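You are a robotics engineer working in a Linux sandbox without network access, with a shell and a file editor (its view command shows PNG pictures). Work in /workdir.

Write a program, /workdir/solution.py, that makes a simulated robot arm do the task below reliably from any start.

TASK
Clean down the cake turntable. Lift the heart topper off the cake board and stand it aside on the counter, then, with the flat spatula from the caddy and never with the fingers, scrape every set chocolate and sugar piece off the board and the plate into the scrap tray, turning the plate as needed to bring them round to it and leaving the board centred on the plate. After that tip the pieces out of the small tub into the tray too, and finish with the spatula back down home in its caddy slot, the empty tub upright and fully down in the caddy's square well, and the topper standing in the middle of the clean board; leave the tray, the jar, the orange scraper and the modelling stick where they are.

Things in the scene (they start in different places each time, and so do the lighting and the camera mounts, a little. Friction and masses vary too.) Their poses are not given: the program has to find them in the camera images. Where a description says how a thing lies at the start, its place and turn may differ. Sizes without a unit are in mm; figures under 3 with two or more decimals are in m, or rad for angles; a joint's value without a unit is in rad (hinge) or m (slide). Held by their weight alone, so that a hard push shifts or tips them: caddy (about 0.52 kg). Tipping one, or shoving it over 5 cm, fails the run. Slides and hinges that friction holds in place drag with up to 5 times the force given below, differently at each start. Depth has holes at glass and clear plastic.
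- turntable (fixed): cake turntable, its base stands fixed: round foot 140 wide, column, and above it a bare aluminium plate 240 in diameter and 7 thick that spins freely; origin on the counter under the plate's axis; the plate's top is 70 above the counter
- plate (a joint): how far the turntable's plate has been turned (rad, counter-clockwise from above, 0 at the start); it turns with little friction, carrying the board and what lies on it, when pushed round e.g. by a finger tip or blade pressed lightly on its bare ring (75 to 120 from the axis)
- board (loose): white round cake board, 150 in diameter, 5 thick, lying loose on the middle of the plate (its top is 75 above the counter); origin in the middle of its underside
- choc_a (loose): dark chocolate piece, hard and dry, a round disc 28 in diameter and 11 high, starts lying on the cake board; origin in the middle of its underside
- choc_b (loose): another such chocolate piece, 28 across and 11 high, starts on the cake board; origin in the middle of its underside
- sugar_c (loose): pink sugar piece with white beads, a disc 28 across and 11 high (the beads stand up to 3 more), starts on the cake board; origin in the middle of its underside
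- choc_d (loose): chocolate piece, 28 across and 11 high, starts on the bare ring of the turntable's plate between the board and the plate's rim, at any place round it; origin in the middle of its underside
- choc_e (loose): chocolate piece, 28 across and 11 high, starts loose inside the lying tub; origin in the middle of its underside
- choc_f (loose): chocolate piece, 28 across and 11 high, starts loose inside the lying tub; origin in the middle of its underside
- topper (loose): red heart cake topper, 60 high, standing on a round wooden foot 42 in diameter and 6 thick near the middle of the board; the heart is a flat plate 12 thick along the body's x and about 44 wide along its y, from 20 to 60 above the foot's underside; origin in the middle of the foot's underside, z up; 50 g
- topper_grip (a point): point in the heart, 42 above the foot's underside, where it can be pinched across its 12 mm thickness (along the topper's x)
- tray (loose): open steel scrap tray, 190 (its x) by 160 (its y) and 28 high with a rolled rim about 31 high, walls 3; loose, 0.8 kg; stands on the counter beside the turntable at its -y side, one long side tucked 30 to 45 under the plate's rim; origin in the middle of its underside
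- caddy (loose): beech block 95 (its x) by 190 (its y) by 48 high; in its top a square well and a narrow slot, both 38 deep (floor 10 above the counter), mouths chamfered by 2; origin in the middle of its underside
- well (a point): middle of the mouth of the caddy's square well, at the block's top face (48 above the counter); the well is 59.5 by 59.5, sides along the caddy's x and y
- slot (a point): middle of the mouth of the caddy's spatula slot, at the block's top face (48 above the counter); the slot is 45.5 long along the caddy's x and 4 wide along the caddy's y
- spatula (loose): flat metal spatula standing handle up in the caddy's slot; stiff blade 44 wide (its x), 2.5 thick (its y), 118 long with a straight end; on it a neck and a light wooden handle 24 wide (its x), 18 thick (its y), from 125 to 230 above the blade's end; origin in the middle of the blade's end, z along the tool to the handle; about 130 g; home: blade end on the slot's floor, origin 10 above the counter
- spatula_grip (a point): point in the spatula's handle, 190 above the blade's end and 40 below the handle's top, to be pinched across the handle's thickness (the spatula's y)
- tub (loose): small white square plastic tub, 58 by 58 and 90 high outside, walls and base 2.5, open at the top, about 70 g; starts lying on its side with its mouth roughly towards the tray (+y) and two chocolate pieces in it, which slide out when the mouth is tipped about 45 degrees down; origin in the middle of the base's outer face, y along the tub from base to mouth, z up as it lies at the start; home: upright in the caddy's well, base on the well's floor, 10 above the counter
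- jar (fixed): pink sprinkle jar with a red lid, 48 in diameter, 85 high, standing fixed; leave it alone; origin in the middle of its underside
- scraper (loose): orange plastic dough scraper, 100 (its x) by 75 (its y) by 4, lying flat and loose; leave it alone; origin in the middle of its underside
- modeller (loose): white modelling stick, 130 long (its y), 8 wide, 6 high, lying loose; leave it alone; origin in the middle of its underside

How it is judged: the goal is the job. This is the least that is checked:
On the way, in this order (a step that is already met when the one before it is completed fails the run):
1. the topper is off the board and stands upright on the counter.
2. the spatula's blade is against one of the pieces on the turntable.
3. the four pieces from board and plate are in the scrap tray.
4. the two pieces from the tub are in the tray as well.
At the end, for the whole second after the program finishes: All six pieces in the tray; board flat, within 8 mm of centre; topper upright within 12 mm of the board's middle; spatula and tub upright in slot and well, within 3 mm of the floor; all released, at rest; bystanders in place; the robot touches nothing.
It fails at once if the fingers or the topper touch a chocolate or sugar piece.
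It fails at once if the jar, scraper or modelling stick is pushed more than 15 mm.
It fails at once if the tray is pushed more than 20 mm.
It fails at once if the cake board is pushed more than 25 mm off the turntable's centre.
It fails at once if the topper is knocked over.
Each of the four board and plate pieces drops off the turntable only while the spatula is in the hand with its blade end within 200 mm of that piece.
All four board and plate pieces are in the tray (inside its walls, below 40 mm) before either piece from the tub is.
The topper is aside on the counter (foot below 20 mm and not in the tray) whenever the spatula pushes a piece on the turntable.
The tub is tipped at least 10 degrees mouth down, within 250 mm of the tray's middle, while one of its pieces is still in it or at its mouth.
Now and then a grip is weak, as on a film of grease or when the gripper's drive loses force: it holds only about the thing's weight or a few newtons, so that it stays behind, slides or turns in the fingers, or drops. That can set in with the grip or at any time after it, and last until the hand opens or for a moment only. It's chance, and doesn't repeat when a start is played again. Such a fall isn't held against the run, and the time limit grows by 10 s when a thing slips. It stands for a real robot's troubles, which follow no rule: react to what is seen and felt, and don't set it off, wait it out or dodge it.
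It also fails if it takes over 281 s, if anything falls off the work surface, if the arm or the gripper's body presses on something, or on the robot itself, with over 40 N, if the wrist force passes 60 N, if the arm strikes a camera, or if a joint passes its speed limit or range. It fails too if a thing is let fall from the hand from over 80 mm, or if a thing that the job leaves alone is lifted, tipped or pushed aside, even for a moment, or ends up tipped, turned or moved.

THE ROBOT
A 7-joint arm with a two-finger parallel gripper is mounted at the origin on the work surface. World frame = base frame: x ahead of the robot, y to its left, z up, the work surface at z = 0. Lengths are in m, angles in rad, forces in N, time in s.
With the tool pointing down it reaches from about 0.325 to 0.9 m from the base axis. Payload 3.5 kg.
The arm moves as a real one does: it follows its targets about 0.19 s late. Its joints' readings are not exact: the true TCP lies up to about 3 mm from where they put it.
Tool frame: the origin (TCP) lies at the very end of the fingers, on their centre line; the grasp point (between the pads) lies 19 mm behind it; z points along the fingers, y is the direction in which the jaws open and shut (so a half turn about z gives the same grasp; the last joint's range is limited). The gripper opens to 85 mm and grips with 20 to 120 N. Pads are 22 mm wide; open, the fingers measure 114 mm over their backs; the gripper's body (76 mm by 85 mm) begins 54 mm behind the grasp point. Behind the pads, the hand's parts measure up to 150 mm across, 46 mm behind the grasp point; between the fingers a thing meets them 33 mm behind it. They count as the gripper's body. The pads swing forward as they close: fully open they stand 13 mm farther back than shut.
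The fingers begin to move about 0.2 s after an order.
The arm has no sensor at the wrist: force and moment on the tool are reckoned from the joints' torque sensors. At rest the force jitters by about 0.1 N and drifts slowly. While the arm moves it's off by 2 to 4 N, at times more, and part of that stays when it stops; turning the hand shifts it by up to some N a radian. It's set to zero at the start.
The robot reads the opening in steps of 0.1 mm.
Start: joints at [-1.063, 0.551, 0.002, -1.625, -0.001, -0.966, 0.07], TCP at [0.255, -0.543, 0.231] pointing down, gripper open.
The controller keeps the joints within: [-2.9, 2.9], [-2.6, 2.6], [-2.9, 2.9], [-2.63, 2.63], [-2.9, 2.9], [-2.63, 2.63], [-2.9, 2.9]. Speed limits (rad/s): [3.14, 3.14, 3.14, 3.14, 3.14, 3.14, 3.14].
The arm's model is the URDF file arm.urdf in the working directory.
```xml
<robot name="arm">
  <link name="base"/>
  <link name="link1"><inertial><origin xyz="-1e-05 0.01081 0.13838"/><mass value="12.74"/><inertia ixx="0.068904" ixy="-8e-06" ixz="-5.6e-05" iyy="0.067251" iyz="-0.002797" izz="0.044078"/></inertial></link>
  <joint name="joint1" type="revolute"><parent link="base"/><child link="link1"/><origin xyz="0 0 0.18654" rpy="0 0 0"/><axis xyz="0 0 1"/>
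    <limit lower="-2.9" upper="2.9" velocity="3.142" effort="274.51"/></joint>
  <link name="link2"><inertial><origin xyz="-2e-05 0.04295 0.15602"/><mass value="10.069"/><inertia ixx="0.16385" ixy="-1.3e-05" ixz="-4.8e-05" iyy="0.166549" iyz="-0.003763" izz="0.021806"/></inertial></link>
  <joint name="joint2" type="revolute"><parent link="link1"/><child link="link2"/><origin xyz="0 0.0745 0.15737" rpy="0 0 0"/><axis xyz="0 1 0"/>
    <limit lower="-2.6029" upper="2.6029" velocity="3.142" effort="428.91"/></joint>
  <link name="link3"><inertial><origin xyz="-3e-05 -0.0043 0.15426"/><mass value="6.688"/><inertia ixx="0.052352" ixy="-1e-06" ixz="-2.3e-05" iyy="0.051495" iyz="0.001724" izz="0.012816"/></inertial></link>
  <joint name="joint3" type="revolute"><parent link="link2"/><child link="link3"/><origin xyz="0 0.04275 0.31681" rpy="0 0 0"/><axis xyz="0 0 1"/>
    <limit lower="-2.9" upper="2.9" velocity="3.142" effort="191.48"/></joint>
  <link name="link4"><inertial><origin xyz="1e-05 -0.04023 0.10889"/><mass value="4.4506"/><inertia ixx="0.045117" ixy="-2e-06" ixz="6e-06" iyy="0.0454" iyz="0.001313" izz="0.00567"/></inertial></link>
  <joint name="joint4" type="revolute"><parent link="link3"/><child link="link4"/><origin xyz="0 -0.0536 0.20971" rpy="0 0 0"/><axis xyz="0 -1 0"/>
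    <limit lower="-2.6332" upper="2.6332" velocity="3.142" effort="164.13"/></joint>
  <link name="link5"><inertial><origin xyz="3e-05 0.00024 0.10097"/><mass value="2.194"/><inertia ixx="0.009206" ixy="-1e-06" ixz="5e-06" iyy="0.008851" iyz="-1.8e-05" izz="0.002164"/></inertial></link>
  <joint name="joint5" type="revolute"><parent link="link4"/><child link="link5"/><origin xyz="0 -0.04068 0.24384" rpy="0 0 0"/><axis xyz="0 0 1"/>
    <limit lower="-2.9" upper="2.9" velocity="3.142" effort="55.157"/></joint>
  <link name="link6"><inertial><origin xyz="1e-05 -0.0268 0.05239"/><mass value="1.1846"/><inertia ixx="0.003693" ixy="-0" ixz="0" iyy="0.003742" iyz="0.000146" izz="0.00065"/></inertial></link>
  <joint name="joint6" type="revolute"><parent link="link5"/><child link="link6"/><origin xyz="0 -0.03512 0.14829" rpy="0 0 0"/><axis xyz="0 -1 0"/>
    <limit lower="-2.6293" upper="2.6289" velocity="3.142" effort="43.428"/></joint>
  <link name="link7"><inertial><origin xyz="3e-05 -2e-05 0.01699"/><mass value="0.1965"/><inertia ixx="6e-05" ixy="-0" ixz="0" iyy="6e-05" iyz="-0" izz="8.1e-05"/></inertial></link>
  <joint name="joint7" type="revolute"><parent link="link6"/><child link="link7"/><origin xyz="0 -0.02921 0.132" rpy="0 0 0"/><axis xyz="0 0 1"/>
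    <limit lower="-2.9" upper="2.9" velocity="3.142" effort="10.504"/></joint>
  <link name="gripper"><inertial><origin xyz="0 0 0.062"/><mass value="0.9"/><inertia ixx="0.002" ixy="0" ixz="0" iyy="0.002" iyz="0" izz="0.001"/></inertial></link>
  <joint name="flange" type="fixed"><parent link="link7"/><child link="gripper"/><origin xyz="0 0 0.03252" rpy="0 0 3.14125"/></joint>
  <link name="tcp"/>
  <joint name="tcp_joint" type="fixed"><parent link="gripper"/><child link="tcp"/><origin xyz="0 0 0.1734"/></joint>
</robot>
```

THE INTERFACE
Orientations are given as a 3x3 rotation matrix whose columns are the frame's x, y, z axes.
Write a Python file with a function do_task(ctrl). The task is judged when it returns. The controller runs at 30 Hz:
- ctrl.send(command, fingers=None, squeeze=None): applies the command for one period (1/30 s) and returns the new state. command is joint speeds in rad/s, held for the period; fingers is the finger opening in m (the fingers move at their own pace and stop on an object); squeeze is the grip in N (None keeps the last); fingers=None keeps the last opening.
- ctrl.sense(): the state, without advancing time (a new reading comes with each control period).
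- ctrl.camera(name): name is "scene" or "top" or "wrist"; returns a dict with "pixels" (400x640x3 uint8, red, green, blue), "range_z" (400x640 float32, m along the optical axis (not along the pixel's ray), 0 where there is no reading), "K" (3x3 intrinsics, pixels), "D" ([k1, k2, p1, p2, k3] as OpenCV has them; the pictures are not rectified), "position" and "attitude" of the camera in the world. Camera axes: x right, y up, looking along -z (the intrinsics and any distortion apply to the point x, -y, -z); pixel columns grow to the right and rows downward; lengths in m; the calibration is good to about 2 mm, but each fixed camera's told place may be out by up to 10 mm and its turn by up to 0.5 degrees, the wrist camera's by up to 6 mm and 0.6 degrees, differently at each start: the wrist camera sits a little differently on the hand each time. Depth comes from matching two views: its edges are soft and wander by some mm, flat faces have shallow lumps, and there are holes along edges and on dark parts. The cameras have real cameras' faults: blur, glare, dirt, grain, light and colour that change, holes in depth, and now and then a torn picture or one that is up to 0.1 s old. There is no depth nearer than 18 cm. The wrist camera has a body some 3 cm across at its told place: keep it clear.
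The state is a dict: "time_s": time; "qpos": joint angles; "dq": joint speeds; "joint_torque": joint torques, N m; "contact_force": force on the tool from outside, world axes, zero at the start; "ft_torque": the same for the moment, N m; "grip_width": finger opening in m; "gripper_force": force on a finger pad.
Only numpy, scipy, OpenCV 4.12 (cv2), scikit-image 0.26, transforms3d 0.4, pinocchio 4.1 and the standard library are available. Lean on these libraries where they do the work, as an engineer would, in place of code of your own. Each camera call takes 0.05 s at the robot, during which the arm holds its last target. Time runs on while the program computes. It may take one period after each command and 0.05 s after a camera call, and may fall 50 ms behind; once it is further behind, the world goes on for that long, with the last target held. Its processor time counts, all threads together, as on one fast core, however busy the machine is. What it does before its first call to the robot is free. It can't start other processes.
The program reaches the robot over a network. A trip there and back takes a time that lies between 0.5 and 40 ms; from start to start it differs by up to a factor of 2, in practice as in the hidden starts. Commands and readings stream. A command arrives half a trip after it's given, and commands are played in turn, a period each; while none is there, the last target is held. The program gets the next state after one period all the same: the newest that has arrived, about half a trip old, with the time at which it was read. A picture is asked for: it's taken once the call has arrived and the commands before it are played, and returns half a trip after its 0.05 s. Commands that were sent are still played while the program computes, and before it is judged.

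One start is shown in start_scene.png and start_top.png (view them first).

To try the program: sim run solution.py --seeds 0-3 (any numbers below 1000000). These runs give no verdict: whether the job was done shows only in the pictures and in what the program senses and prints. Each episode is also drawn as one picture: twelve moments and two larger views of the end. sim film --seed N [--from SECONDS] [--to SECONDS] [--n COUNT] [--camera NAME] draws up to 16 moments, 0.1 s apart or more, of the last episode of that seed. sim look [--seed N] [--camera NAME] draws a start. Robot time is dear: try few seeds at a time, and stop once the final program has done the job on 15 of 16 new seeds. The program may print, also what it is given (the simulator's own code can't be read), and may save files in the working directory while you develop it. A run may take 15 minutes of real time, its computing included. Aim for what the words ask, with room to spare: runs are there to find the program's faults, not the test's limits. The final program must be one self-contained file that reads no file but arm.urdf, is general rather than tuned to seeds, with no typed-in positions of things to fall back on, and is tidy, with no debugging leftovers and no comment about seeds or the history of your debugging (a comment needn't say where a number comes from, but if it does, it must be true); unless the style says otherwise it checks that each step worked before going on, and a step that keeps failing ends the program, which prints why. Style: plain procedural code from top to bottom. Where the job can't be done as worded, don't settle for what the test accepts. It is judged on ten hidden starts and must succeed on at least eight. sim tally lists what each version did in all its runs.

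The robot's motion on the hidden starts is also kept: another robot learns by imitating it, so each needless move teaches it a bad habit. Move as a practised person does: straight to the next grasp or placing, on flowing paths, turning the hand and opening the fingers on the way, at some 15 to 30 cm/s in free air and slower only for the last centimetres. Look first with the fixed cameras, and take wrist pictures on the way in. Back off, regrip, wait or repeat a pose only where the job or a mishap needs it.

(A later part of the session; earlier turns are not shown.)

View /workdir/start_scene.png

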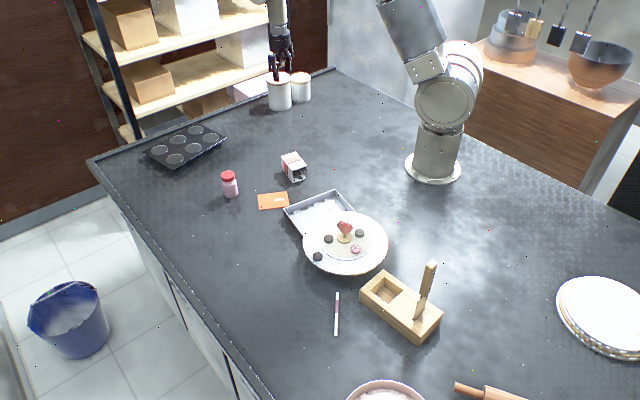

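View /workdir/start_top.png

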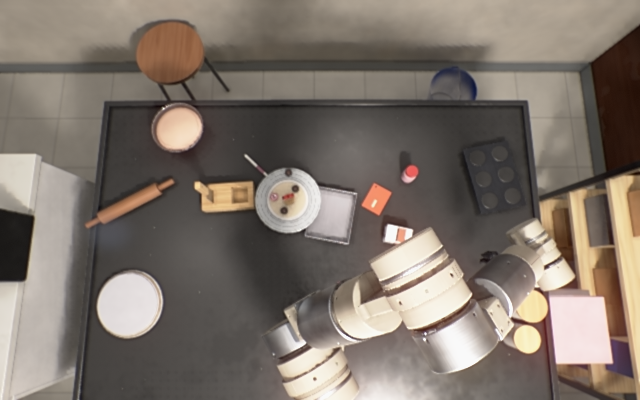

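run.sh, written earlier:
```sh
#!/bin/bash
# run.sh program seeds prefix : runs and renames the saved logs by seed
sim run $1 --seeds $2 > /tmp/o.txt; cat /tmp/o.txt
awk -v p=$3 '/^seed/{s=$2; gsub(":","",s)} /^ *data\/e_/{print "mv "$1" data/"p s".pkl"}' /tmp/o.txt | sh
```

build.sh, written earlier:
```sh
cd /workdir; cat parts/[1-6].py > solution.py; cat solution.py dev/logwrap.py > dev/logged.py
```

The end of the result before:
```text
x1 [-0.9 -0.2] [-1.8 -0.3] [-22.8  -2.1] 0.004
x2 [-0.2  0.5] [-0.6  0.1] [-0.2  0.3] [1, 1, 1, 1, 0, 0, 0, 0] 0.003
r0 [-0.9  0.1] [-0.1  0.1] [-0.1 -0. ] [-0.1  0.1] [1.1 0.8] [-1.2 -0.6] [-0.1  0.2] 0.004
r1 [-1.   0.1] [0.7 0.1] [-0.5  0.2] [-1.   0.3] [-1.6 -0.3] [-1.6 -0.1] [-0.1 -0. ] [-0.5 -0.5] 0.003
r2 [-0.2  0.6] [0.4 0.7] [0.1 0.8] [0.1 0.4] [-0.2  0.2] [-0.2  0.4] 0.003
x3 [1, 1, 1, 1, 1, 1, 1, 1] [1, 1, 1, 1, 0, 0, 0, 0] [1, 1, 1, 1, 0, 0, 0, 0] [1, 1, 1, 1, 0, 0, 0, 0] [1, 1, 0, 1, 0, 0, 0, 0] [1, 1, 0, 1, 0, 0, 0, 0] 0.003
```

```bash
cd /workdir && sh dev/build.sh; wc -l parts/[1-6].py; cat parts/1.py parts/2.py
```

```bash
cd /workdir && cat parts/3.py parts/4.py
```

```bash
cd /workdir && cat parts/5.py
```

```bash
cd /workdir && cat parts/6.py; cat dev/logwrap.py dev/run.sh; sim tally
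```

```text
  356 parts/1.py
  220 parts/2.py
  289 parts/3.py
  265 parts/4.py
  353 parts/5.py
  265 parts/6.py
 1748 total
"""Clean down the cake turntable.

The topper is stood aside, the pieces are scraped into the tray with the spatula, the tub is
emptied and stowed, and the topper goes back. The fixed cameras find things roughly, the wrist
camera's depth measures them on the way in, and every placing ends on a felt contact. A step that
goes wrong raises Mishap and is tried again from what is then seen; RuntimeError ends the program.

Lengths are in m, angles in rad. A pose is a 4x4 matrix in the world frame, a place is
(x, y, yaw) seen from above, and a grasp is the pose of the tool in the held thing's frame.
"""
from types import SimpleNamespace

import cv2
import numpy as np
import pinocchio as pin
from scipy import ndimage
from scipy.optimize import least_squares

# The arm
MODEL = pin.buildModelFromUrdf("arm.urdf")
DATA = MODEL.createData()
TCP = MODEL.getFrameId("tcp")
DT = 1 / 30
START_TARGET = np.array([-1.063, 0.551, 0.002, -1.625, -0.001, -0.966, 0.07])
# True joint angle minus reading, fitted to wrist pictures of the turntable and caddy in many poses
JOINT_OFFSET = np.array([0.0, -3.1, -2.2, -0.75, -2.3, -4.4, -8.25]) * 1e-3
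JOINT_RANGE = np.array([2.8, 2.4, 2.8, 2.55, 2.8, 2.35, 2.83])
JOINT_SPEED = np.array([0.9, 0.9, 1.0, 1.1, 1.6, 1.6, 1.9])
JOINT_EASE = np.array([1.0, 1.0, 0.5, 1.0, 0.4, 2.0, 2.0])  # how readily each joint is used
LEAD = 0.08  # s by which the targets run ahead, to make up for part of the arm's lag
BLEND = np.hanning(15)[1:-1] / np.hanning(15).sum()  # rounds corners, starts and stops
FAST, BRISK, MEDIUM, SLOW, CREEP = 0.28, 0.2, 0.14, 0.06, 0.005  # m/s
TURN_SPEED = 1.5  # rad/s
TOUCH_FORCE, SEAT_FORCE, PRESS_FORCE, BUMP_FORCE = 4.5, 8.0, 10.0, 18.0  # N
# Squeezes in N; with the light one a thing gives way in the pads rather than being rammed
LIGHT_GRIP, FIRM_GRIP, TOOL_GRIP, FAILING_GRIP = 25.0, 50.0, 100.0, 10.0
# Balls (x, y, z, radius) that cover links 6 and 5, and the arm's column as an obstacle
WRIST_BALLS = np.array([[0, -0.03, 0, 0.056], [0, 0.025, 0, 0.052], [0, 0.075, 0, 0.056],
                        [0, -0.029, 0.07, 0.046], [0, -0.029, 0.13, 0.046]])
FOREARM_BALLS = np.array([[0, 0, 0.05, 0.058], [0, 0, -0.06, 0.06]])
ARM_COLUMN = ((0, 0, 0), (0.12, 0.12, 0.12), 0.45)

# The hand, in the tool frame
GRASP_POINT = 0.019
FULLY_OPEN, PINCH_OPENING, WIDE_OPENING = 0.085, 0.045, 0.067
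CAMERA_PLACE = np.array([0.0672, 0.0119, -0.1423])
CAMERA_TURN = pin.exp3(pin.log3(np.array([[0.0002, 0.9642, 0.2652],
                                          [1.0, -0.0004, 0.0007],
                                          [0.0008, 0.2652, -0.9642]])))
# The corner of each open fingertip that is at its top right in a wrist picture
TIP_CORNERS = np.array([[0.00926, -0.0418, -0.013], [0.00926, 0.0522, -0.013]])

# The things; an outline is (half size along x, half size along y, corner radius)
PLATE_RADIUS, PLATE_TOP, BOARD_RADIUS, BOARD_TOP = 0.12, 0.070, 0.075, 0.075
PIECE_RADIUS, PIECE_HEIGHT = 0.014, 0.014
PLATE, BOARD, PIECE = (PLATE_RADIUS,) * 3, (BOARD_RADIUS,) * 3, (PIECE_RADIUS,) * 3
TRAY, TRAY_TOP, TRAY_FLOOR = (0.095, 0.08, 0.0), 0.031, 0.003
CADDY, CADDY_TOP, CADDY_FLOOR = (0.0475, 0.095, 0.0), 0.048, 0.010
WELL_Y, SLOT_Y = -0.045, 0.055  # along the caddy, measured in wrist pictures
JAR, JAR_TOP = (0.024,) * 3, 0.085
TUB_WIDTH, TUB_LENGTH = 0.058, 0.090
TUB_SIDE, TUB_END = (0.029, 0.045, 0.0), (0.029, 0.029, 0.0)
TOPPER, TOPPER_HEIGHT, HEART_THICKNESS, HEART_WIDTH = (0.023,) * 3, 0.060, 0.012, 0.044
SPATULA_LENGTH, BLADE_LENGTH, BLADE_HALF_WIDTH, BLADE_HALF_THICKNESS = 0.230, 0.118, 0.022, 0.00125
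HANDLE_WIDTH, HANDLE_THICKNESS, HANDLE_LENGTH = 0.024, 0.018, 0.105
HELD_BALLS = {  # balls that cover each thing, in its own frame
    "topper": np.array([(x, y, 0.008, 0.008) for x in (-0.01, 0.01) for y in (-0.01, 0.01)]),
    "spatula": np.array([(x, 0, z, 0.011) for x in (-0.011, 0.011) for z in (0.011, 0.06, 0.11)]),
    "tub": np.array([(x, y, z, 0.011) for x in (-0.021, 0.021) for y in (0.008, 0.045, 0.082)
                     for z in (-0.021, 0.021)])}

# The job
TOPPER_PINCH, SPATULA_PINCH = 0.027, 0.187  # height of the fingertips over the thing's origin
PARKING_REACH = 0.36  # how far from the turntable the topper may be put
BLADE_GAP = 0.0025  # between the blade's end and what it scrapes
BLADE_TRAVEL = 0.1  # height of the blade's end between strokes
RING = 0.1  # radius at which the blade turns the plate
POUR_TILT = 1.05
ENTRY_TILT = 0.12  # with which a thing goes into the caddy corner first
TRIES = 5

arm = SimpleNamespace()  # the robot: its targets, its latest readings and what it holds
world = SimpleNamespace()  # where things were last seen or put


class Mishap(Exception):
    """A step went wrong in a way that is worth another try."""


# ---------------------------------------------------------------- geometry

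def shift(x=0.0, y=0.0, z=0.0):
    pose = np.eye(4)
    pose[:3, 3] = x, y, z
    return pose


def turn(x=0.0, y=0.0, z=0.0):
    pose = np.eye(4)
    pose[:3, :3] = pin.exp3(np.array([x, y, z], float))
    return pose


def frame(origin, x_axis, z_axis):
    pose = shift(*origin)
    pose[:3, :3] = np.c_[x_axis, np.cross(z_axis, x_axis), z_axis]
    return pose


def standing(xy, z, yaw):
    """Pose of an upright thing."""
    return shift(xy[0], xy[1], z) @ turn(z=yaw)


def hand_down(xy, z, yaw):
    """Pose of the tool pointing down, with the camera on the side that yaw points to."""
    return standing(xy, z, yaw) @ turn(x=np.pi)


def leaning_grasp(tips, up, along, lean, camera_side):
    """Grasp that comes from up, leaning towards along; camera_side 1 puts the camera there too."""
    up, along = np.array(up, float), np.array(along, float)
    return frame(tips, camera_side * (np.cos(lean) * along - np.sin(lean) * up),
                 -np.cos(lean) * up - np.sin(lean) * along)


def raised(pose, height):
    return shift(z=height) @ pose


def at_least(pose, height):
    return raised(pose, max(height - pose[2, 3], 0.0))


def apply(pose, points):
    return points @ pose[:3, :3].T + pose[:3, 3]


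def heading(angle):
    return np.array([np.cos(angle), np.sin(angle)])


def bearing(vector):
    return np.arctan2(vector[1], vector[0])


def wrap(angle, period=2 * np.pi):
    return (angle + period / 2) % period - period / 2


def apart(points, spot):
    """Distance of points from a spot, seen from above."""
    return np.hypot(points[..., 0] - spot[0], points[..., 1] - spot[1])


def local(points, place):
    """The x and y of points in the frame of a place."""
    dx, dy = points[..., 0] - place[0], points[..., 1] - place[1]
    c, s = float(np.cos(place[2])), float(np.sin(place[2]))
    return c * dx + s * dy, c * dy - s * dx


def outside(points, place, outline):
    """Signed distance of points from an outline, seen from above."""
    x, y = local(points, place)
    x, y = abs(x) - outline[0] + outline[2], abs(y) - outline[1] + outline[2]
    return (np.hypot(np.maximum(x, 0), np.maximum(y, 0)) + np.minimum(np.maximum(x, y), 0)
            - outline[2])


def tool_pose(q):
    pin.framesForwardKinematics(MODEL, DATA, q)
    return DATA.oMf[TCP].homogeneous.copy()


def jacobian(q):
    return pin.computeFrameJacobian(MODEL, DATA, q, TCP, pin.LOCAL_WORLD_ALIGNED)


# ---------------------------------------------------------------- planning paths

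def track(q, pose, stride):
    """Joints near q that reach a tool pose; the spare freedom drifts to a plain posture."""
    drift = -0.4 * stride * np.sign(q) * np.clip((abs(q) - JOINT_RANGE + 0.4) / 0.2, 0, 2)
    drift[2] -= 0.5 * stride * q[2]
    drift[6] = 0.0
    for _ in range(6):
        now = tool_pose(q)
        error = np.concatenate([pose[:3, 3] - now[:3, 3], pin.log3(pose[:3, :3] @ now[:3, :3].T)])
        if abs(error).max() < 3e-5:
            return q
        slopes = jacobian(q)
        eased = slopes * JOINT_EASE
        q = q + drift + eased.T @ np.linalg.solve(eased @ slopes.T + 1e-6 * np.eye(6),
                                                  error - slopes @ drift)
        drift = np.zeros(7)
    return None


def plan_leg(first, goal, speed, grasp, long_way=False):
    """Joints and durations that take the held frame straight to goal, or None."""
    start = tool_pose(first) @ np.linalg.inv(grasp)
    travel = goal[:3, 3] - start[:3, 3]
    rotation = pin.log3(goal[:3, :3] @ start[:3, :3].T)
    if long_way:
        rotation *= 1 - 2 * np.pi / np.linalg.norm(rotation)
    length, angle = np.linalg.norm(travel), np.linalg.norm(rotation)
    n = int(max(length / 0.015, angle / 0.1)) + 1
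    q, joints, durations, pose = first, [], [], np.eye(4)
    for share in np.arange(1, n + 1) / n:
        pose[:3, :3] = pin.exp3(share * rotation) @ start[:3, :3]
        pose[:3, 3] = start[:3, 3] + share * travel
        previous, q = q, track(q, pose @ grasp, max(5 * length, angle) / n)
        if q is None or (abs(q) > JOINT_RANGE).any() or abs(q - previous).max() > 0.5:
            wrist_ran_out = q is not None and abs(q[6]) > JOINT_RANGE[6]
            if wrist_ran_out and angle > 1.0 and not long_way:
                return plan_leg(first, goal, speed, grasp, long_way=True)
            return None
        joints.append(q)
        durations.append(max(length / speed / n, angle / TURN_SPEED / n,
                             (abs(q - previous) / JOINT_SPEED).max(), 1e-6))
    return joints, durations


def make_path(joints, times):
    return SimpleNamespace(joints=np.array(joints), times=times, end=joints[-1], duration=times[-1])


def plan(start, waypoints, grasp=np.eye(4)):
    """Path through (pose, speed) waypoints of the held frame, or None if it can't be followed."""
    joints, durations = [start], [0.0]
    for goal, speed in waypoints:
        leg = plan_leg(joints[-1], goal, speed, grasp)
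        if leg is None:
            return None
        joints += leg[0]
        durations += leg[1]
    return make_path(joints, np.cumsum(durations))


def joined(first, second):
    return first and second and make_path(np.vstack([first.joints, second.joints[1:]]),
                                          np.r_[first.times, first.duration + second.times[1:]])


def extended(path, waypoints, grasp=np.eye(4)):
    return path and joined(path, plan(path.end, waypoints, grasp))


def postures(pose):
    """Different sets of joint angles that reach a tool pose."""
    found = []
    wrist = apply(pose, np.array([0, 0, -0.34]))
    for roll, pitch in ((0.0, -1.5), (-1.8, -1.3), (1.5, -1.3), (1.2, 1.2), (-1.2, 1.2)):
        q = np.array([bearing(wrist), 1.0, 0.0, -1.8, roll, pitch, 0.0])
        q[6] = bearing(tool_pose(q)[:3, :2].T @ pose[:3, 0])
        start = pin.SE3(tool_pose(q))
        for share in np.r_[np.linspace(0.125, 1, 8), 1.0]:
            if q is not None:
                q = track(q, pin.SE3.Interpolate(start, pin.SE3(pose), share).homogeneous, 0.15)
        if q is not None:
            q = wrap(q)
            if (abs(q) < JOINT_RANGE).all() and all(abs(q - other).max() > 0.5 for other in found):
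                found.append(q)
    return found


def swing(first, last):
    """Path that moves every joint evenly from one posture to another."""
    joints = np.linspace(first, last, 41)
    strides = np.linalg.norm(np.diff([tool_pose(q)[:3, 3] for q in joints], axis=0), axis=1)
    durations = np.maximum(strides / FAST, max((abs(last - first) / JOINT_SPEED).max() / 40, 1e-6))
    return make_path(joints, np.r_[0.0, np.cumsum(durations)])


def hand_balls(opening):
    """Balls (x, y, z, radius) in the tool frame that cover the hand and its camera."""
    half, back = opening / 2, 0.013 * (opening / FULLY_OPEN) ** 2
    balls = [(0, 0, -0.112, 0.046), (0, 0, -0.15, 0.046), (0, 0, -0.19, 0.05),
             (*CAMERA_PLACE, 0.026)]
    for side in (-1, 1):
        balls += [(0, side * (half + 0.004), -0.016 - back, 0.011),
                  (0, side * (half + 0.005), -0.032 - back, 0.013),
                  (0, side * (0.047 + 0.3 * half), -0.088, 0.016)]
        for edge in (-1, 1):
            balls += [(edge * 0.007, side * (half + 0.004), -0.004 - back, 0.005),
                      (edge * 0.009, side * (half + 0.008), -0.045 - back, 0.011),
                      (edge * 0.007, side * (half + 0.026), -0.051 - back, 0.009),
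                      (edge * 0.024, side * 0.026, -0.088, 0.016)]
    return np.array(balls)


def loaded_balls(name, grasp):
    """Balls in the tool frame that cover the hand and the thing that it holds."""
    held = HELD_BALLS[name]
    return np.vstack([hand_balls(TUB_WIDTH if name == "tub" else PINCH_OPENING),
                      np.c_[apply(np.linalg.inv(grasp), held[:, :3]), held[:, 3]]])


def note(name, place, outline, height):
    """Remember where a thing stands, so that paths keep clear of it."""
    world.obstacles[name] = (np.array(place[:3], float), outline, height)


def gap(centres, radii):
    """Least distance from balls to the counter and to what stands on it."""
    least = (centres[..., 2] - radii).min()
    for place, outline, height in [*world.obstacles.values(), ARM_COLUMN]:
        across, above = outside(centres, place, outline), centres[..., 2] - height
        distance = np.where(above > 0, np.hypot(np.maximum(across, 0), above), across)
        least = min(least, (distance - radii).min())
    return least


def gap_at(pose, balls):
    return gap(apply(pose, balls[:, :3]), balls[:, 3])


def charge(path, balls, margin=0.012):
    """Seconds charged for bringing the arm or balls on the tool closer than margin to anything;
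    infinite if the path won't do."""
    if path is None:
        return np.inf
    centres = [np.vstack([apply(tool_pose(q), balls[:, :3]),
                          apply(DATA.oMi[6].homogeneous, WRIST_BALLS[:, :3]),
                          apply(DATA.oMi[5].homogeneous, FOREARM_BALLS[:, :3])])
               for q in path.joints[::-2]]
    room = gap(np.array(centres), np.r_[balls[:, 3], WRIST_BALLS[:, 3], FOREARM_BALLS[:, 3]])
    return 300 * max(margin - room, 0) if room > 0 else np.inf


def transfer(start, goal, balls, grasp=np.eye(4), then=(), least_rise=0.0, least_drop=0.0):
    """Path up, across and down to a goal, no higher than it must be; and its price. The
    waypoints in then must be possible from its end."""
    now = tool_pose(start) @ np.linalg.inv(grasp)
    big_tilt = now[2, :3] @ goal[2, :3] < 0.8
    best, best_price = None, np.inf
    for rise, drop in ((0, 0), (0.035, 0), (0.07, 0), (0.07, 0.05), (0.11, 0.05), (0.12, 0.12),
                       (0.2, 0.12), (0.2, 0.2)):
        rise, drop = max(rise, least_rise), max(drop, least_drop)
        up = plan(start, [(raised(now, rise), BRISK)], grasp)
        if up is None:
            continue
        crossings = [plan(up.end, [(raised(goal, drop), FAST)], grasp)]
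        if big_tilt or crossings[0] is None:
            crossings += [swing(up.end, q) for q in postures(raised(goal, drop) @ grasp)]
        for across in filter(None, crossings):
            path = extended(joined(up, across), [(goal, BRISK)], grasp)
            if path and path.duration < best_price and plan(path.end, then, grasp):
                price = path.duration + charge(across, balls, 0.018)
                if price < best_price:
                    best, best_price = path, price
        if best and best_price < best.duration + 0.2:
            break
    return best, best_price


# ---------------------------------------------------------------- moving the arm

def step(q):
    """Send one period's joint target and read the robot."""
    target = q + LEAD * (q - arm.q) / DT
    arm.state = arm.ctrl.send((target - arm.sent) / DT, fingers=arm.fingers, squeeze=arm.squeeze)
    arm.q, arm.sent = q, target


def pause(seconds):
    for _ in range(round(seconds / DT)):
        step(arm.q)


def halt(q):
    """Put the target at q at once, without the lead."""
    arm.q = arm.sent + np.clip(q - arm.sent, -0.06, 0.06)
    step(arm.q)


def brake(speed):
    for share in np.linspace(0.75, 0, 4):
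        step(arm.q + share * speed)


def nudged(q, offset):
    """Joints that put the tool a small offset from where q does."""
    return q + np.linalg.pinv(jacobian(q))[:, :3] @ offset


def measured_joints():
    return arm.state["qpos"] + JOINT_OFFSET


def held_pose(q=None):
    """Pose of the held thing (or of the empty tool) at joints q, by default the target's."""
    return tool_pose(arm.q if q is None else q) @ np.linalg.inv(arm.grasp)


def let_go():
    arm.held, arm.grasp = None, np.eye(4)


def watch_grip(speed):
    """Stop and raise Mishap if the held thing is gone or the squeeze has failed."""
    name = arm.held
    if name and arm.state["grip_width"] < arm.held_width - 0.005:
        world.lost[name] = held_pose(measured_joints())[:3, 3]
        let_go()
        brake(speed)
        raise Mishap(f"the {name} slipped out of the fingers")
    if name and not arm.grip_failed and arm.state["gripper_force"] < FAILING_GRIP:
        arm.grip_failed = True
        brake(speed)
        raise Mishap(f"the grip on the {name} went slack")


def play(path, touch_below=-1.0, touch_force=TOUCH_FORCE, adjust=None):
    """Follow a path, each target altered by adjust if given. Stop and return True if the held
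    thing lands on something while lower than touch_below."""
    if path is None:
        raise Mishap("the arm can't reach where it has to go")
    times = np.arange(2 - len(BLEND), path.duration / DT + len(BLEND)) * DT
    targets = np.array([np.convolve(np.interp(times, path.times, joint), BLEND, "valid")
                        for joint in path.joints.T]).T
    forces = [arm.state["contact_force"]] * 8  # the reading drifts: judge it by its recent past
    for q in targets:
        q = adjust(q) if adjust else q
        speed = q - arm.q
        step(q)
        force, height = arm.state["contact_force"], held_pose(measured_joints())[2, 3]
        arm.free_force = np.median(forces, axis=0)
        if height < touch_below and force[2] - arm.free_force[2] > touch_force:
            halt(nudged(q, [0, 0, height - held_pose()[2, 3]]))
            return True
        if np.linalg.norm(force - arm.free_force) > BUMP_FORCE and force[2] > min(
                arm.free_force[2] - 5, 5):
            halt(measured_joints())
            pause(0.2)
            raise Mishap("the hand bumped into something")
        forces = forces[-29:] + [force]
        watch_grip(speed)
    return False


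def move(*waypoints):
    """Take the held thing, or the empty hand, through (pose, speed) waypoints in one flow."""
    play(plan(arm.q, waypoints, arm.grasp))


def go_over(goal):
    """Path that takes the empty hand to a goal, clear of everything."""
    return transfer(arm.q, goal, hand_balls(max(arm.fingers, arm.state["grip_width"])))[0]


def steady_above(height):
    """An adjustment that takes out the sideways lag while the held thing goes straight down."""
    offset, wanted = np.zeros(3), []

    def adjust(q):
        wanted.append(held_pose(q)[:3, 3])
        actual = held_pose(measured_joints())[:3, 3]
        if len(wanted) > 4 and apart(wanted[-1], wanted[-5]) < 2e-4 and actual[2] > height:
            offset[:2] = np.clip(offset + 0.15 * (wanted[-1] - actual), -0.002, 0.002)[:2]
        return nudged(q, offset)
    return adjust


def land(path, pose, touch_from, touch_force=TOUCH_FORCE, steady_from=0.0):
    """Follow a path and go on down until the held thing lands; how far above pose it did, or
    None. A landing is expected from touch_from above the pose."""
    height = held_pose(path.end)[2, 3] - pose[2, 3] if path else 0.0
    last = [(raised(pose, above), speed)
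            for above, speed in ((0.006, SLOW), (0.001, 0.02), (-0.012, CREEP)) if above < height]
    if play(extended(path, last, arm.grasp), pose[2, 3] + touch_from, touch_force,
            steady_above(pose[2, 3] + steady_from)):
        return held_pose(measured_joints())[2, 3] - pose[2, 3]
    return None


def grip(name, pose, width, squeeze):
    """Close the fingers on a thing that is at pose."""
    arm.fingers, arm.squeeze = 0.0, squeeze
    pause(0.25)
    for _ in range(30):
        before = arm.state["grip_width"]
        pause(DT)
        if before - arm.state["grip_width"] < 0.0003 and before < width + 0.005:
            break
    if abs(arm.state["grip_width"] - width) > 0.005:
        raise Mishap(f"the fingers didn't close on the {name}")
    pause(0.1)
    inside = np.linalg.inv(tool_pose(arm.q)) @ pose  # the pads square the thing up and centre it
    inside[:3, 3] = (np.linalg.inv(tool_pose(measured_joints())) @ pose)[:3, 3] * [1, 0, 1]
    arm.held, arm.held_width, arm.grasp = name, arm.state["grip_width"], np.linalg.inv(inside)
    arm.grip_failed = False
    world.lost.pop(name, None)


def release(opening):
    """Open the fingers and wait until they have let go."""
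    free = min(arm.state["grip_width"] + 0.006, opening - 0.001)
    let_go()
    arm.fingers = opening
    for _ in range(30):
        pause(DT)
        if arm.state["grip_width"] > free:
            return
    raise RuntimeError("the fingers don't open")


def plan_pick(hand, opening):
    """Path that comes down from above into a grasp; and its price."""
    descent = [(raised(hand, 0.015), MEDIUM), (hand, SLOW)]
    balls = hand_balls(opening)
    if gap_at(hand, balls) <= 0:
        return None, np.inf
    over, price = transfer(arm.q, raised(hand, 0.06), balls, then=descent)
    down = over and plan(over.end, descent)
    return joined(over, down), price + charge(down, balls)


def pick(name, pose, grasp, width, opening, squeeze):
    """Come down on a thing and grip it."""
    world.obstacles.pop(name, None)
    path = plan_pick(pose @ grasp, opening)[0]
    world.lost[name] = pose[:3, 3]  # until it is in the hand
    arm.fingers = opening
    play(path)
    grip(name, pose, width, squeeze)


def plan_carry(start, name, grasp, goals, least_rise=0.0):
    """Cheapest path that brings a held thing over one of its goals; that goal; and the price.
    A goal is (pose to end in, pose to come to first)."""
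    balls, hand = loaded_balls(name, grasp), hand_balls(WIDE_OPENING if name == "tub" else 0.03)
    best, best_goal, best_price = None, None, np.inf
    for goal, over in goals:
        if gap_at(goal @ grasp, hand) < 0.003:
            continue
        path, price = transfer(start, over, balls, grasp, [(goal, SLOW)], least_rise, 0.025)
        price += charge(path and plan(path.end, [(goal, SLOW)], grasp), hand)
        if price < best_price:
            best, best_goal, best_price = path, goal, price
    return best, best_goal, best_price


def corner_first(home, toward, half, aside, height, tilt):
    """A pose at the mouth of the caddy, tilted so that the bottom corner on one side is lowest."""
    corner = shift(*(home[:2, 3] + half * toward), home[2, 3])
    return (shift(*(aside * tilt / ENTRY_TILT * toward), CADDY_TOP - CADDY_FLOOR + height) @ corner
            @ turn(x=-tilt * toward[1], y=tilt * toward[0]) @ np.linalg.inv(corner) @ home)


def insert(lead_in, home, toward, half, tries):
    """Follow a path to the caddy and lower the held thing to its floor; True if it got there.
    Each try is (tilt, offset in the caddy's frame). Tilted, the low corner goes in with room to
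    spare and slides up to the wall; the chamfers themselves grip too well to guide it."""
    depth = CADDY_TOP - CADDY_FLOOR
    for tilt, offset in tries:
        aim = shift(*(turn(z=world.caddy[2])[:2, :2] @ offset)) @ home
        entry = [(corner_first(aim, toward, half, aside, height, tilt * share), speed)
                 for aside, height, share, speed in ((-0.003, 0.012, 1, SLOW), (-0.003, 0.003, 1, 0.04),
                                                     (-0.003, -0.0035, 1, 0.014))]
        if tilt:
            against_wall = corner_first(aim, toward, half, 0.0015, -0.004, tilt)
            aim = shift(*(0.001 * toward)) @ aim
            entry += [(against_wall, 0.014), (raised(aim, depth - 0.008), 0.022)]
        short = land(extended(lead_in, entry, arm.grasp), aim, depth + 0.03, SEAT_FORCE, depth)
        if short is not None and 0.0035 < short < depth - 0.007:
            short = land(plan(arm.q, []), aim, depth, SEAT_FORCE + 4, depth)
        if short is None or short < 0.0035:
            return short is not None
        lead_in = plan(arm.q, [(at_least(held_pose(), CADDY_TOP + 0.016), SLOW)], arm.grasp)
        if short > depth + 0.012:
            break
    play(lead_in)
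    return False
```

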